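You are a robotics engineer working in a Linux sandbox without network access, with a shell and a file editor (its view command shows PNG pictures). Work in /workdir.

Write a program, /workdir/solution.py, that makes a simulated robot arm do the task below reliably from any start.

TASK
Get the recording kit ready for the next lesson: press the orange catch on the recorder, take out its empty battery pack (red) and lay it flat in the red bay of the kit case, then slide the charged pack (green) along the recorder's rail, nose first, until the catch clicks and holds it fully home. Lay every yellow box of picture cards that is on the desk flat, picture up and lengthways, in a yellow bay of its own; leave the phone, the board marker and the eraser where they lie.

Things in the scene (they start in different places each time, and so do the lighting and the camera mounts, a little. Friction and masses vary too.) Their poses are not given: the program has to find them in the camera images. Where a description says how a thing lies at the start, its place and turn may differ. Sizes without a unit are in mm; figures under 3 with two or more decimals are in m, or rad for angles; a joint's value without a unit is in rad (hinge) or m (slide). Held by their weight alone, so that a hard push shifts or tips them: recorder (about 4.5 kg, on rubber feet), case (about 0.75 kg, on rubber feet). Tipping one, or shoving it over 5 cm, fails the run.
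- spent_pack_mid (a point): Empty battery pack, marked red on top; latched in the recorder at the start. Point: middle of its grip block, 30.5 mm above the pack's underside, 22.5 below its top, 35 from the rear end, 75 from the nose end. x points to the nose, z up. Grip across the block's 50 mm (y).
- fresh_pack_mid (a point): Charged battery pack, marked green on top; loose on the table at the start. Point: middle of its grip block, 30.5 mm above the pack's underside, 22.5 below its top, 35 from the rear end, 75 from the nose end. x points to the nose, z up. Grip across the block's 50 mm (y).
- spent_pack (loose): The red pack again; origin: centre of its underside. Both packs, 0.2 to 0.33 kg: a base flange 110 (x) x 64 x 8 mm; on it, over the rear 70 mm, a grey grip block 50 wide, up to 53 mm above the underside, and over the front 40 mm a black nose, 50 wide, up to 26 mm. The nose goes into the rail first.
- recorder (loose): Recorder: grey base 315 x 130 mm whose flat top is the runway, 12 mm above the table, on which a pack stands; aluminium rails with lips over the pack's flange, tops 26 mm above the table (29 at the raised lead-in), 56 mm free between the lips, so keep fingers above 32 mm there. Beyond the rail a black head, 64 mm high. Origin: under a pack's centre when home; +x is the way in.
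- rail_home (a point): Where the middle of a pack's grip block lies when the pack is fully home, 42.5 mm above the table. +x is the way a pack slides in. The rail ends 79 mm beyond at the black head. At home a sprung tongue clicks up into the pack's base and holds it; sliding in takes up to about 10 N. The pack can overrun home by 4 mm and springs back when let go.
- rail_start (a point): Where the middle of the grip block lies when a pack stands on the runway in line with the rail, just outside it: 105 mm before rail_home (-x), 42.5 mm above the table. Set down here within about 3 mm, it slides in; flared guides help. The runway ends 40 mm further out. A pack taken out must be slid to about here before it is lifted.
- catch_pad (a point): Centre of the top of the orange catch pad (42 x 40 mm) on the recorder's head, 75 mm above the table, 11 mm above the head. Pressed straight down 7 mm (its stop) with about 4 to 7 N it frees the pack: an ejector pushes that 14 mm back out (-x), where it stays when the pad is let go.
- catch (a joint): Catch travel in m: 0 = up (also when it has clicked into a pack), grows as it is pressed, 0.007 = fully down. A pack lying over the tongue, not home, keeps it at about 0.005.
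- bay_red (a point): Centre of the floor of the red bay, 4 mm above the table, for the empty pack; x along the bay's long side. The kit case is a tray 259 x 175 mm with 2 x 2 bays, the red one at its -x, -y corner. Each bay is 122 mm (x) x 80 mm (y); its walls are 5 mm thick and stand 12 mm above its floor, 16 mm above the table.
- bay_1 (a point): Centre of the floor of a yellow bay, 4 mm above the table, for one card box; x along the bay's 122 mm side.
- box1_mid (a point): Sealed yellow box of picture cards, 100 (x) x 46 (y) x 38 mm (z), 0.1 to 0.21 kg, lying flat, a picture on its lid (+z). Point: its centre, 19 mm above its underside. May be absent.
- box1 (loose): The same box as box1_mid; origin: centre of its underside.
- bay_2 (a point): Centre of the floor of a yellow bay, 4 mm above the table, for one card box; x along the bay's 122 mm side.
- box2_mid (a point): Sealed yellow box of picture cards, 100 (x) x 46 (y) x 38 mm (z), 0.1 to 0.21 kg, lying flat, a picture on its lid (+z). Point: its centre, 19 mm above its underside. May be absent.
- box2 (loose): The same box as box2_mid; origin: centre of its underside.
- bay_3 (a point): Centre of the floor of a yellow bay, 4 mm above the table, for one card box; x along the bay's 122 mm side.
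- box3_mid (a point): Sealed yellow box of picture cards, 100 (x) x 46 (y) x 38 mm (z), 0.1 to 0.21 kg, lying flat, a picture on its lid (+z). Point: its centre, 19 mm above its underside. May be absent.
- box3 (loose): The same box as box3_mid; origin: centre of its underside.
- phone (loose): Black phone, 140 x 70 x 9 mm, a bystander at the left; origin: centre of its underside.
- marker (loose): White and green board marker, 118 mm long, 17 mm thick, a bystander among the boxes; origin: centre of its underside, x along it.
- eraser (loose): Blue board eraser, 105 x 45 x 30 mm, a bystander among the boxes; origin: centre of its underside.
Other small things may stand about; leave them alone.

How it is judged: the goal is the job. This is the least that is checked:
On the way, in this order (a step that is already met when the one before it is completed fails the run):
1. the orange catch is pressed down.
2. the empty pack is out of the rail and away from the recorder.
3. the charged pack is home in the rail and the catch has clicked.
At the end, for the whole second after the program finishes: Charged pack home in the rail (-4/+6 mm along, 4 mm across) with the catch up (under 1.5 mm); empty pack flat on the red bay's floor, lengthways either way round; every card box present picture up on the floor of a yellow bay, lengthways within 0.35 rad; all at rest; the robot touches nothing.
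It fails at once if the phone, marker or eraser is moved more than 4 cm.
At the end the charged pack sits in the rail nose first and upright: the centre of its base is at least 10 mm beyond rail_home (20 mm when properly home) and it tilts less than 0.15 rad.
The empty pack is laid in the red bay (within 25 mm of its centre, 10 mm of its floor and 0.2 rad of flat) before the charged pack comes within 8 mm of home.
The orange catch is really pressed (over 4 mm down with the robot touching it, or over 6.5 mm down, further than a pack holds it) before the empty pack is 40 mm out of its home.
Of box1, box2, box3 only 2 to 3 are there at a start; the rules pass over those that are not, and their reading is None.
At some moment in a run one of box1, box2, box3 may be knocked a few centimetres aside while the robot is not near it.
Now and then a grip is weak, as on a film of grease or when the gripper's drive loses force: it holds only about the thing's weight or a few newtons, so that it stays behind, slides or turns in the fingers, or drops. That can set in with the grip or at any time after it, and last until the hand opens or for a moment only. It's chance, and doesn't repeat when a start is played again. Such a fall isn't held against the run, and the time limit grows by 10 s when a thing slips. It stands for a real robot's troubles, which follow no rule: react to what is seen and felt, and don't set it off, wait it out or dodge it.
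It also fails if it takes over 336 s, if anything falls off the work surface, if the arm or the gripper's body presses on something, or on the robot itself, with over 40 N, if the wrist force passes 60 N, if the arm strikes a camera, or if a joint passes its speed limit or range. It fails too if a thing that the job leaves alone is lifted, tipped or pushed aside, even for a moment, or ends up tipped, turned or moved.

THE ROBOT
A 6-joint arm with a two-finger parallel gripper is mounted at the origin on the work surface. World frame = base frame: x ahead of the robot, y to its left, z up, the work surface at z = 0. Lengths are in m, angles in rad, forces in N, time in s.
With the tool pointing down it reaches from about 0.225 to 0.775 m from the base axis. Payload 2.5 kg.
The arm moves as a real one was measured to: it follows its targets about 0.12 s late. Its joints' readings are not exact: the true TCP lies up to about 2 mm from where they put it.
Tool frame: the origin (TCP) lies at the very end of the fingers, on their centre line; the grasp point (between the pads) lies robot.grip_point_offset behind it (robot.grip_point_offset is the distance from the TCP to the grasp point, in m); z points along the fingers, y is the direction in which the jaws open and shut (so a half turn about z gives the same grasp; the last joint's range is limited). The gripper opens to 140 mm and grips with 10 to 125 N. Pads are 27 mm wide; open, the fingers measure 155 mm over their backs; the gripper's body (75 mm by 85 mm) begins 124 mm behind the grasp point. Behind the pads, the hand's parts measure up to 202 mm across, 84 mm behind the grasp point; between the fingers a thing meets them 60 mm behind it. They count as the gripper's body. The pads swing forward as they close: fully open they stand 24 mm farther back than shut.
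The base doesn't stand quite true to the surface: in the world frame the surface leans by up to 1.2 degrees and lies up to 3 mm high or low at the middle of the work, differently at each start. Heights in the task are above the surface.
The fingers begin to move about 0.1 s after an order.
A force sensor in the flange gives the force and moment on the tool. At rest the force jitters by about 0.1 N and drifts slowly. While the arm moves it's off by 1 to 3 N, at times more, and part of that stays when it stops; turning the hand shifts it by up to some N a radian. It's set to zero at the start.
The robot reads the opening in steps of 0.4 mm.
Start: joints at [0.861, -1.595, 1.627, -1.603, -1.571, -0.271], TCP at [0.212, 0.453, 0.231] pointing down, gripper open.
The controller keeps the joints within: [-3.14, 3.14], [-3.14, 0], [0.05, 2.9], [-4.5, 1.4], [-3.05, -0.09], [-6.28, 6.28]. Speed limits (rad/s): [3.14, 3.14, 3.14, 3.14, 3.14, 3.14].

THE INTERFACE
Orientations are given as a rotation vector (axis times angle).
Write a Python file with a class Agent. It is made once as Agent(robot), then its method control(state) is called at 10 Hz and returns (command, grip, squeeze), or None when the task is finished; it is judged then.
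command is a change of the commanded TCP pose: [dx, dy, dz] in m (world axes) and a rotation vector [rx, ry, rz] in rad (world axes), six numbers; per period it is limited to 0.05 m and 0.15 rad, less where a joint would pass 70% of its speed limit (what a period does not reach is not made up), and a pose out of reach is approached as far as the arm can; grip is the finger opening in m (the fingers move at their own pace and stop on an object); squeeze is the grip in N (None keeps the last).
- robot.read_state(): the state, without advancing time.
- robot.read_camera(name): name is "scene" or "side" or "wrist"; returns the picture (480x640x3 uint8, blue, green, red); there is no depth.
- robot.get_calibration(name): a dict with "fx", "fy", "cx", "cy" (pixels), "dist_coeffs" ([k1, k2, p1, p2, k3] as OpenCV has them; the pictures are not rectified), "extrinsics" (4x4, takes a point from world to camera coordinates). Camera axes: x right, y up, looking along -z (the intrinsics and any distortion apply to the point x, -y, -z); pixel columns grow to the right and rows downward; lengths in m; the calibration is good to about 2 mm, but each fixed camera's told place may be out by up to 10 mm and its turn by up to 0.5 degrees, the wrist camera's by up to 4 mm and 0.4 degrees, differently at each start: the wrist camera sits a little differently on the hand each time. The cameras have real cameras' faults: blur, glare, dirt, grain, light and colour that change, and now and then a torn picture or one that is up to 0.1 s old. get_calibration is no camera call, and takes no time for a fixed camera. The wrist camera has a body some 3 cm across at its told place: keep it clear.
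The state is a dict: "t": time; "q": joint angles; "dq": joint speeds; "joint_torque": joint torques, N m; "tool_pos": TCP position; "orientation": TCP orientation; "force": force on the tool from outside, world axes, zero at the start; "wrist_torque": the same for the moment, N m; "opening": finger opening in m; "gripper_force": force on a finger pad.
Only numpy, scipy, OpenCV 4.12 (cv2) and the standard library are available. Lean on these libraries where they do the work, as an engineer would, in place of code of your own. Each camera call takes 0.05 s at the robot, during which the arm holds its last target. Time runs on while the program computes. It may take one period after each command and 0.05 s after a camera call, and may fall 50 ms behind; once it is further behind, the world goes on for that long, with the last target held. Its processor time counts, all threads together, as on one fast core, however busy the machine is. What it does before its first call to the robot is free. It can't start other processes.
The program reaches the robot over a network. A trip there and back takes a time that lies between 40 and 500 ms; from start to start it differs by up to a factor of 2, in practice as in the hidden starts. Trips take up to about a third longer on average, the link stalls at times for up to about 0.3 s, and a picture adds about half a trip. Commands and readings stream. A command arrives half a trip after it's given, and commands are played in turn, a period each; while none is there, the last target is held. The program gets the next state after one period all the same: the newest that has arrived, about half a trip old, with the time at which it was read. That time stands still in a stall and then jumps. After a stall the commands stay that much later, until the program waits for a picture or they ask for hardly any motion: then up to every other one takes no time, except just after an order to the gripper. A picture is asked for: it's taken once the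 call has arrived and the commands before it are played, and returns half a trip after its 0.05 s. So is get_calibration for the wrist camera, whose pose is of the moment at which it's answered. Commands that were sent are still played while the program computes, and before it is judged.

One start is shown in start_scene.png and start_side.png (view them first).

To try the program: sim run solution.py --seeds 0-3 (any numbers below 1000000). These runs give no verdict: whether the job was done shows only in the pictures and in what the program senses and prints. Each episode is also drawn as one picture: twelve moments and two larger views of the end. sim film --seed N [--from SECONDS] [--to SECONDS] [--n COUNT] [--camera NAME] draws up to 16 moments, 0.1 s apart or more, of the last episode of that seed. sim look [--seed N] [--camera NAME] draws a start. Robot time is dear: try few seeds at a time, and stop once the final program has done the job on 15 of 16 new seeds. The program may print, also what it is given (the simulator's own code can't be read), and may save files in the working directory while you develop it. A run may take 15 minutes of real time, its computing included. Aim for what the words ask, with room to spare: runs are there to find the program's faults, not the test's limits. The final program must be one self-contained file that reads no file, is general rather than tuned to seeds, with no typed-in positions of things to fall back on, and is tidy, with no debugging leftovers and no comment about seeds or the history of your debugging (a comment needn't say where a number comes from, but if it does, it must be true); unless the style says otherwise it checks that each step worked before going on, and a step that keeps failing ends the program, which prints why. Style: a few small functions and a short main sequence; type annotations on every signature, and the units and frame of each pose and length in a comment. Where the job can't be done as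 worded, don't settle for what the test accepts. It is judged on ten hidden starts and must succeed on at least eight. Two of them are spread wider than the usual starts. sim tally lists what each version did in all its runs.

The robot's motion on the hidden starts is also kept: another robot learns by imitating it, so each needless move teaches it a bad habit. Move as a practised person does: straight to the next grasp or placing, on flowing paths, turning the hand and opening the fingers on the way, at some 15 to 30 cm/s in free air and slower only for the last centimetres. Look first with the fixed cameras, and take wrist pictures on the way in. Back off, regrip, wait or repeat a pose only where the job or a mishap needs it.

View /workdir/start_scene.png

View /workdir/start_side.png

```bash
cd /workdir; ls -la; sim --help; sim run --help; sim look --help; sim film --help; nproc; python3 -c "import cv2,scipy,sys;print(cv2.__version__,scipy.__version__,sys.version)"
```

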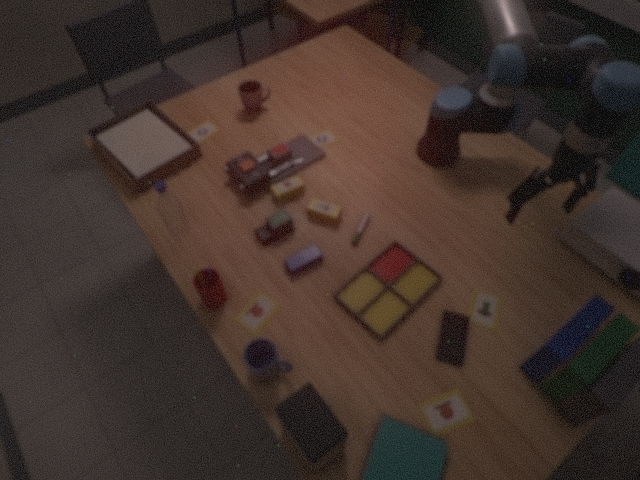

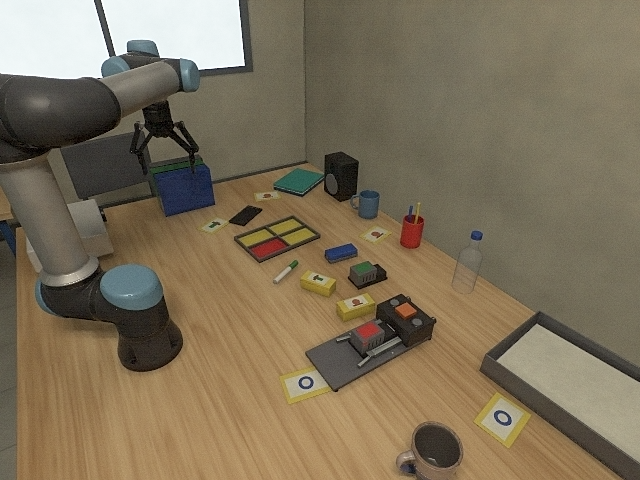

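```text
total 1040
drwxr-xr-x  3 agent agent   4096 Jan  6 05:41 .
drwxr-xr-x 23 root  root    4096 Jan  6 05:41 ..
drwxr-xr-x  2 agent agent   4096 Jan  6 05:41 pics
-rw-r--r--  1 agent agent 569489 Jan  1  1970 start_scene.png
-rw-r--r--  1 agent agent 478605 Jan  1  1970 start_side.png
usage: sim [-h] {run,look,film,tally} ...

positional arguments:
  {run,look,film,tally}

options:
  -h, --help            show this help message and exit
usage: sim run [-h] [--seeds SEEDS] [--film] program

positional arguments:
  program

options:
  -h, --help     show this help message and exit
  --seeds SEEDS
  --film
usage: sim look [-h] [--seed SEED] [--camera CAMERA]

options:
  -h, --help       show this help message and exit
  --seed SEED
  --camera CAMERA
usage: sim film [-h] [--seed SEED] [--from START] [--to STOP] [--n N]
                [--camera CAMERA]

options:
  -h, --help       show this help message and exit
  --seed SEED
  --from START
  --to STOP
  --n N
  --camera CAMERA
4
4.12.0 1.16.1 3.13.15 (main, Aug  5 2026, 12:25:43) [GCC 15.3.0]
```

```bash
cd /workdir; sim look --seed 1; sim look --seed 1 --camera wrist; sim look --seed 2 --camera side; ls -la pics; sim tally; python3 -c "import matplotlib"; which gcc
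```

```text
picture: /workdir/pics/look_1.png
picture: /workdir/pics/look_2.png
picture: /workdir/pics/look_3.png
total 1352
drwxr-xr-x 2 agent agent   4096 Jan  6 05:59 .
drwxr-xr-x 3 agent agent   4096 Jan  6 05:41 ..
-rw-r--r-- 1 agent agent 576754 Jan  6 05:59 look_1.png
-rw-r--r-- 1 agent agent 400941 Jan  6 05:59 look_2.png
-rw-r--r-- 1 agent agent 394725 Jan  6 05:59 look_3.png
no runs yet
Traceback (most recent call last):
  File "<string>", line 1, in <module>
    import matplotlib
ModuleNotFoundError: No module named 'matplotlib'
which: no gcc in (/usr/local/sbin:/usr/local/bin:/usr/sbin:/usr/bin:/sbin:/bin)
```

View /workdir/pics/look_1.png

View /workdir/pics/look_2.png

View /workdir/pics/look_3.png

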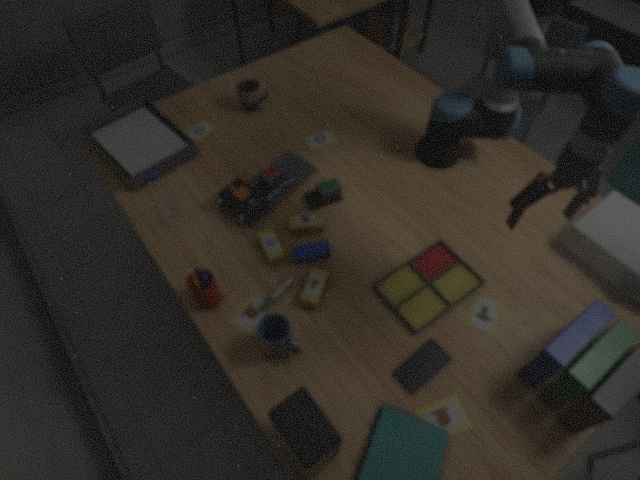

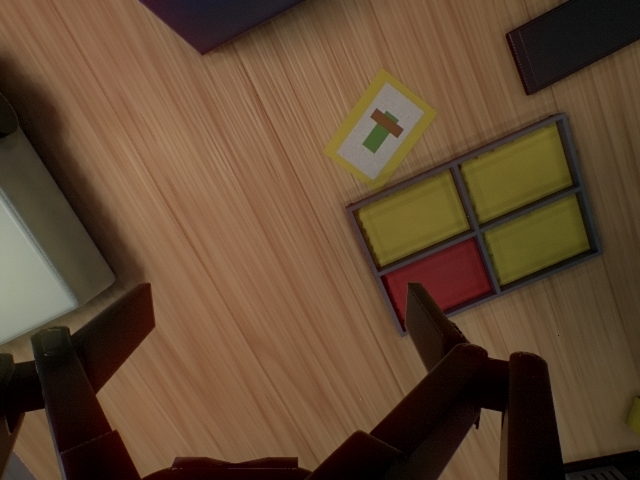

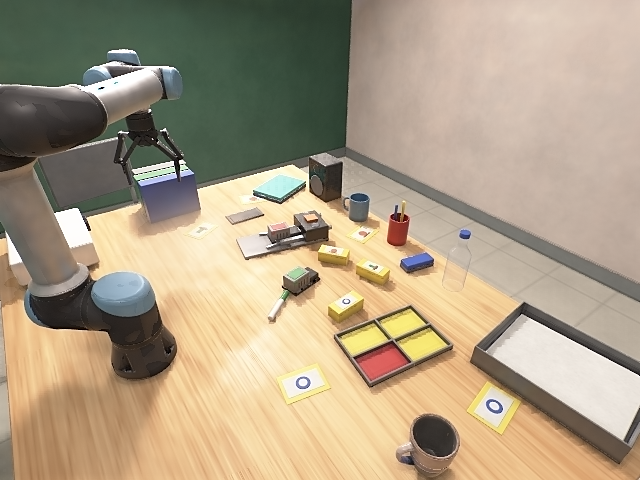

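```bash
cd /workdir; mkdir -p data dev; cat > dev/probe0.py <<'E'
import numpy as np, pickle, time, os
class Agent:
    def __init__(s, robot):
        s.r=robot; s.n=0
    def control(s, st):
        r=s.r; d={'state':st}
        print(st, r.grip_point_offset, [a for a in dir(r) if a[0]!='_'])
        for c in ['scene','side','wrist']:
            t0=r.read_state()['t']
            im=r.read_camera(c); t1=r.read_state()['t']; cal=r.get_calibration(c); t2=r.read_state()['t']
            d[c]=(im,cal); print(c,t0,t1,t2,cal)
        pickle.dump(d,open('/workdir/data/start_%d.pkl'%(int(d['side'][0].sum())),'wb'))
        return None
E
sim run dev/probe0.py --seeds 0-1; ls data pics
```

```text
seed 0: ran (2.83 s)
  peaks (forces smoothed over 0.04 s; joint_speed as a share of its limit): {'wrist_N': 0.02, 'joint_speed': 0.0}
  printed:
    {'t': 0.0, 'q': array([ 0.860688, -1.594512,  1.627224, -1.6035  , -1.5708  , -0.271344]), 'dq': array([ 1.44125296e-03, -8.28155787e-04, -2.87805835e-03, -6.73701359e-04,
           -2.22050513e-03, -6.77533208e-06]), 'joint_torque': array([ 4.44705626e-03, -2.28484931e+01, -2.36685086e+01, -2.68452940e+00,
           -3.31260937e-02,  2.51258056e-02]), 'tool_pos': array([0.21242383, 0.45263179, 0.23119284]), 'orientation': array([ 2.65163799e+00,  1.68475015e+00, -1.08401935e-05]), 'force': array([0., 0., 0.]), 'wrist_torque': array([-2.76109733e-05, -3.88495216e-04,  2.35004796e-04]), 'gripper_force': 0.0, 'opening': 0.139875} 0.0188 ['IKError', 'get_calibration', 'grip_point_offset', 'read_camera', 'read_state']
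    scene 0.0 0.2667 0.2667 {'fx': 429.8, 'fy': 429.6, 'cx': 320.5, 'cy': 239.9, 'dist_coeffs': array([-0.028 ,  0.0185,  0.    ,  0.    ,  0.    ]), 'extrinsics': array([[-0.81315792,  0.58178039,  0.01748636,  0.41172716],
           [-0.47157625, -0.67613951,  0.5660841 ,  0.27985608],
           [ 0.34115985,  0.45206962,  0.82416201, -1.51834141],
           [ 0.        ,  0.        ,  0.        ,  1.        ]])}
    side 0.2667 0.7417 0.7417 {'fx': 397.3, 'fy': 397.3, 'cx': 322.7, 'cy': 247.2, 'dist_coeffs': array([0.0292, 0.    , 0.    , 0.    , 0.    ]), 'extrinsics': array([[ 0.82705124, -0.56212067, -0.00256764, -0.44704418],
           [ 0.30195935,  0.44041244,  0.84549242, -0.26405408],
           [-0.47413795, -0.70004088,  0.53398125, -1.00659724],
           [ 0.        ,  0.        ,  0.        ,  1.        ]])}
    wrist 0.7417 1.1583 1.4167 {'fx': 388.57, 'fy': 388.52, 'cx': 314.81, 'cy': 244.15, 'dist_coeffs': array([-0.04981,  0.05189, -0.00034,  0.00079, -0.01515]), 'extrinsics': array([[ 9.05193948e-01, -4.24998653e-01,  2.47661618e-04,
            -1.73756876e-02],
           [ 4.11161113e-01,  8.75573932e-01, -2.53607626e-01,
            -4.49898032e-01],
           [ 1.07566054e-01,  2.29665917e-01,  9.67307144e-01,
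            -5.88605192e-01],
           [ 0.00000000e+00,  0.00000000e+00,  0.00000000e+00,
             1.00000000e+00]])}
seed 1: ran (2.6 s)
  peaks (forces smoothed over 0.04 s; joint_speed as a share of its limit): {'wrist_N': 0.03, 'joint_speed': 0.0}
  printed:
    {'t': 0.0, 'q': array([ 0.8607  , -1.594488,  1.6272  , -1.603512, -1.5708  , -0.271296]), 'dq': array([-0.00047904,  0.00054082, -0.00231646, -0.00031033,  0.00302146,
            0.00203959]), 'joint_torque': array([ -0.40809998, -22.07571963, -23.68825343,  -2.71338115,
             0.02781446,   0.05850559]), 'tool_pos': array([0.21242773, 0.4526452 , 0.23119428]), 'orientation': array([2.65167126e+00, 1.68470429e+00, 7.19698784e-06]), 'force': array([0., 0., 0.]), 'wrist_torque': array([0.00450288, 0.00300175, 0.00169673]), 'gripper_force': 0.0, 'opening': 0.139875} 0.0188 ['IKError', 'get_calibration', 'grip_point_offset', 'read_camera', 'read_state']
    scene 0.0 0.2583 0.2583 {'fx': 429.8, 'fy': 429.6, 'cx': 320.5, 'cy': 239.9, 'dist_coeffs': array([-0.028 ,  0.0185,  0.    ,  0.    ,  0.    ]), 'extrinsics': array([[-0.79726999,  0.60335436,  0.01800207,  0.40402362],
           [-0.483153  , -0.65574579,  0.58013846,  0.30274583],
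           [ 0.36183385,  0.45382924,  0.81431891, -1.48571801],
           [ 0.        ,  0.        ,  0.        ,  1.        ]])}
    side 0.2583 0.6083 0.6083 {'fx': 397.3, 'fy': 397.3, 'cx': 322.7, 'cy': 247.2, 'dist_coeffs': array([0.0292, 0.    , 0.    , 0.    , 0.    ]), 'extrinsics': array([[ 0.81415829, -0.57948732, -0.03661595, -0.43156512],
           [ 0.35003436,  0.43951561,  0.82722547, -0.29138144],
           [-0.46327339, -0.68630931,  0.56067575, -1.01172055],
           [ 0.        ,  0.        ,  0.        ,  1.        ]])}
    wrist 0.6083 0.975 1.2 {'fx': 388.57, 'fy': 388.52, 'cx': 314.81, 'cy': 244.15, 'dist_coeffs': array([-0.04981,  0.05189, -0.00034,  0.00079, -0.01515]), 'extrinsics': array([[ 9.05193829e-01, -4.24998906e-01,  2.47734644e-04,
            -1.73765078e-02],
           [ 4.11161354e-01,  8.75573766e-01, -2.53607811e-01,
            -4.49897829e-01],
           [ 1.07566132e-01,  2.29666085e-01,  9.67307095e-01,
            -5.88605042e-01],
           [ 0.00000000e+00,  0.00000000e+00,  0.00000000e+00,
             1.00000000e+00]])}
2 run
data:
start_121356385.pkl
start_143894090.pkl

pics:
look_1.png
look_2.png
look_3.png
```

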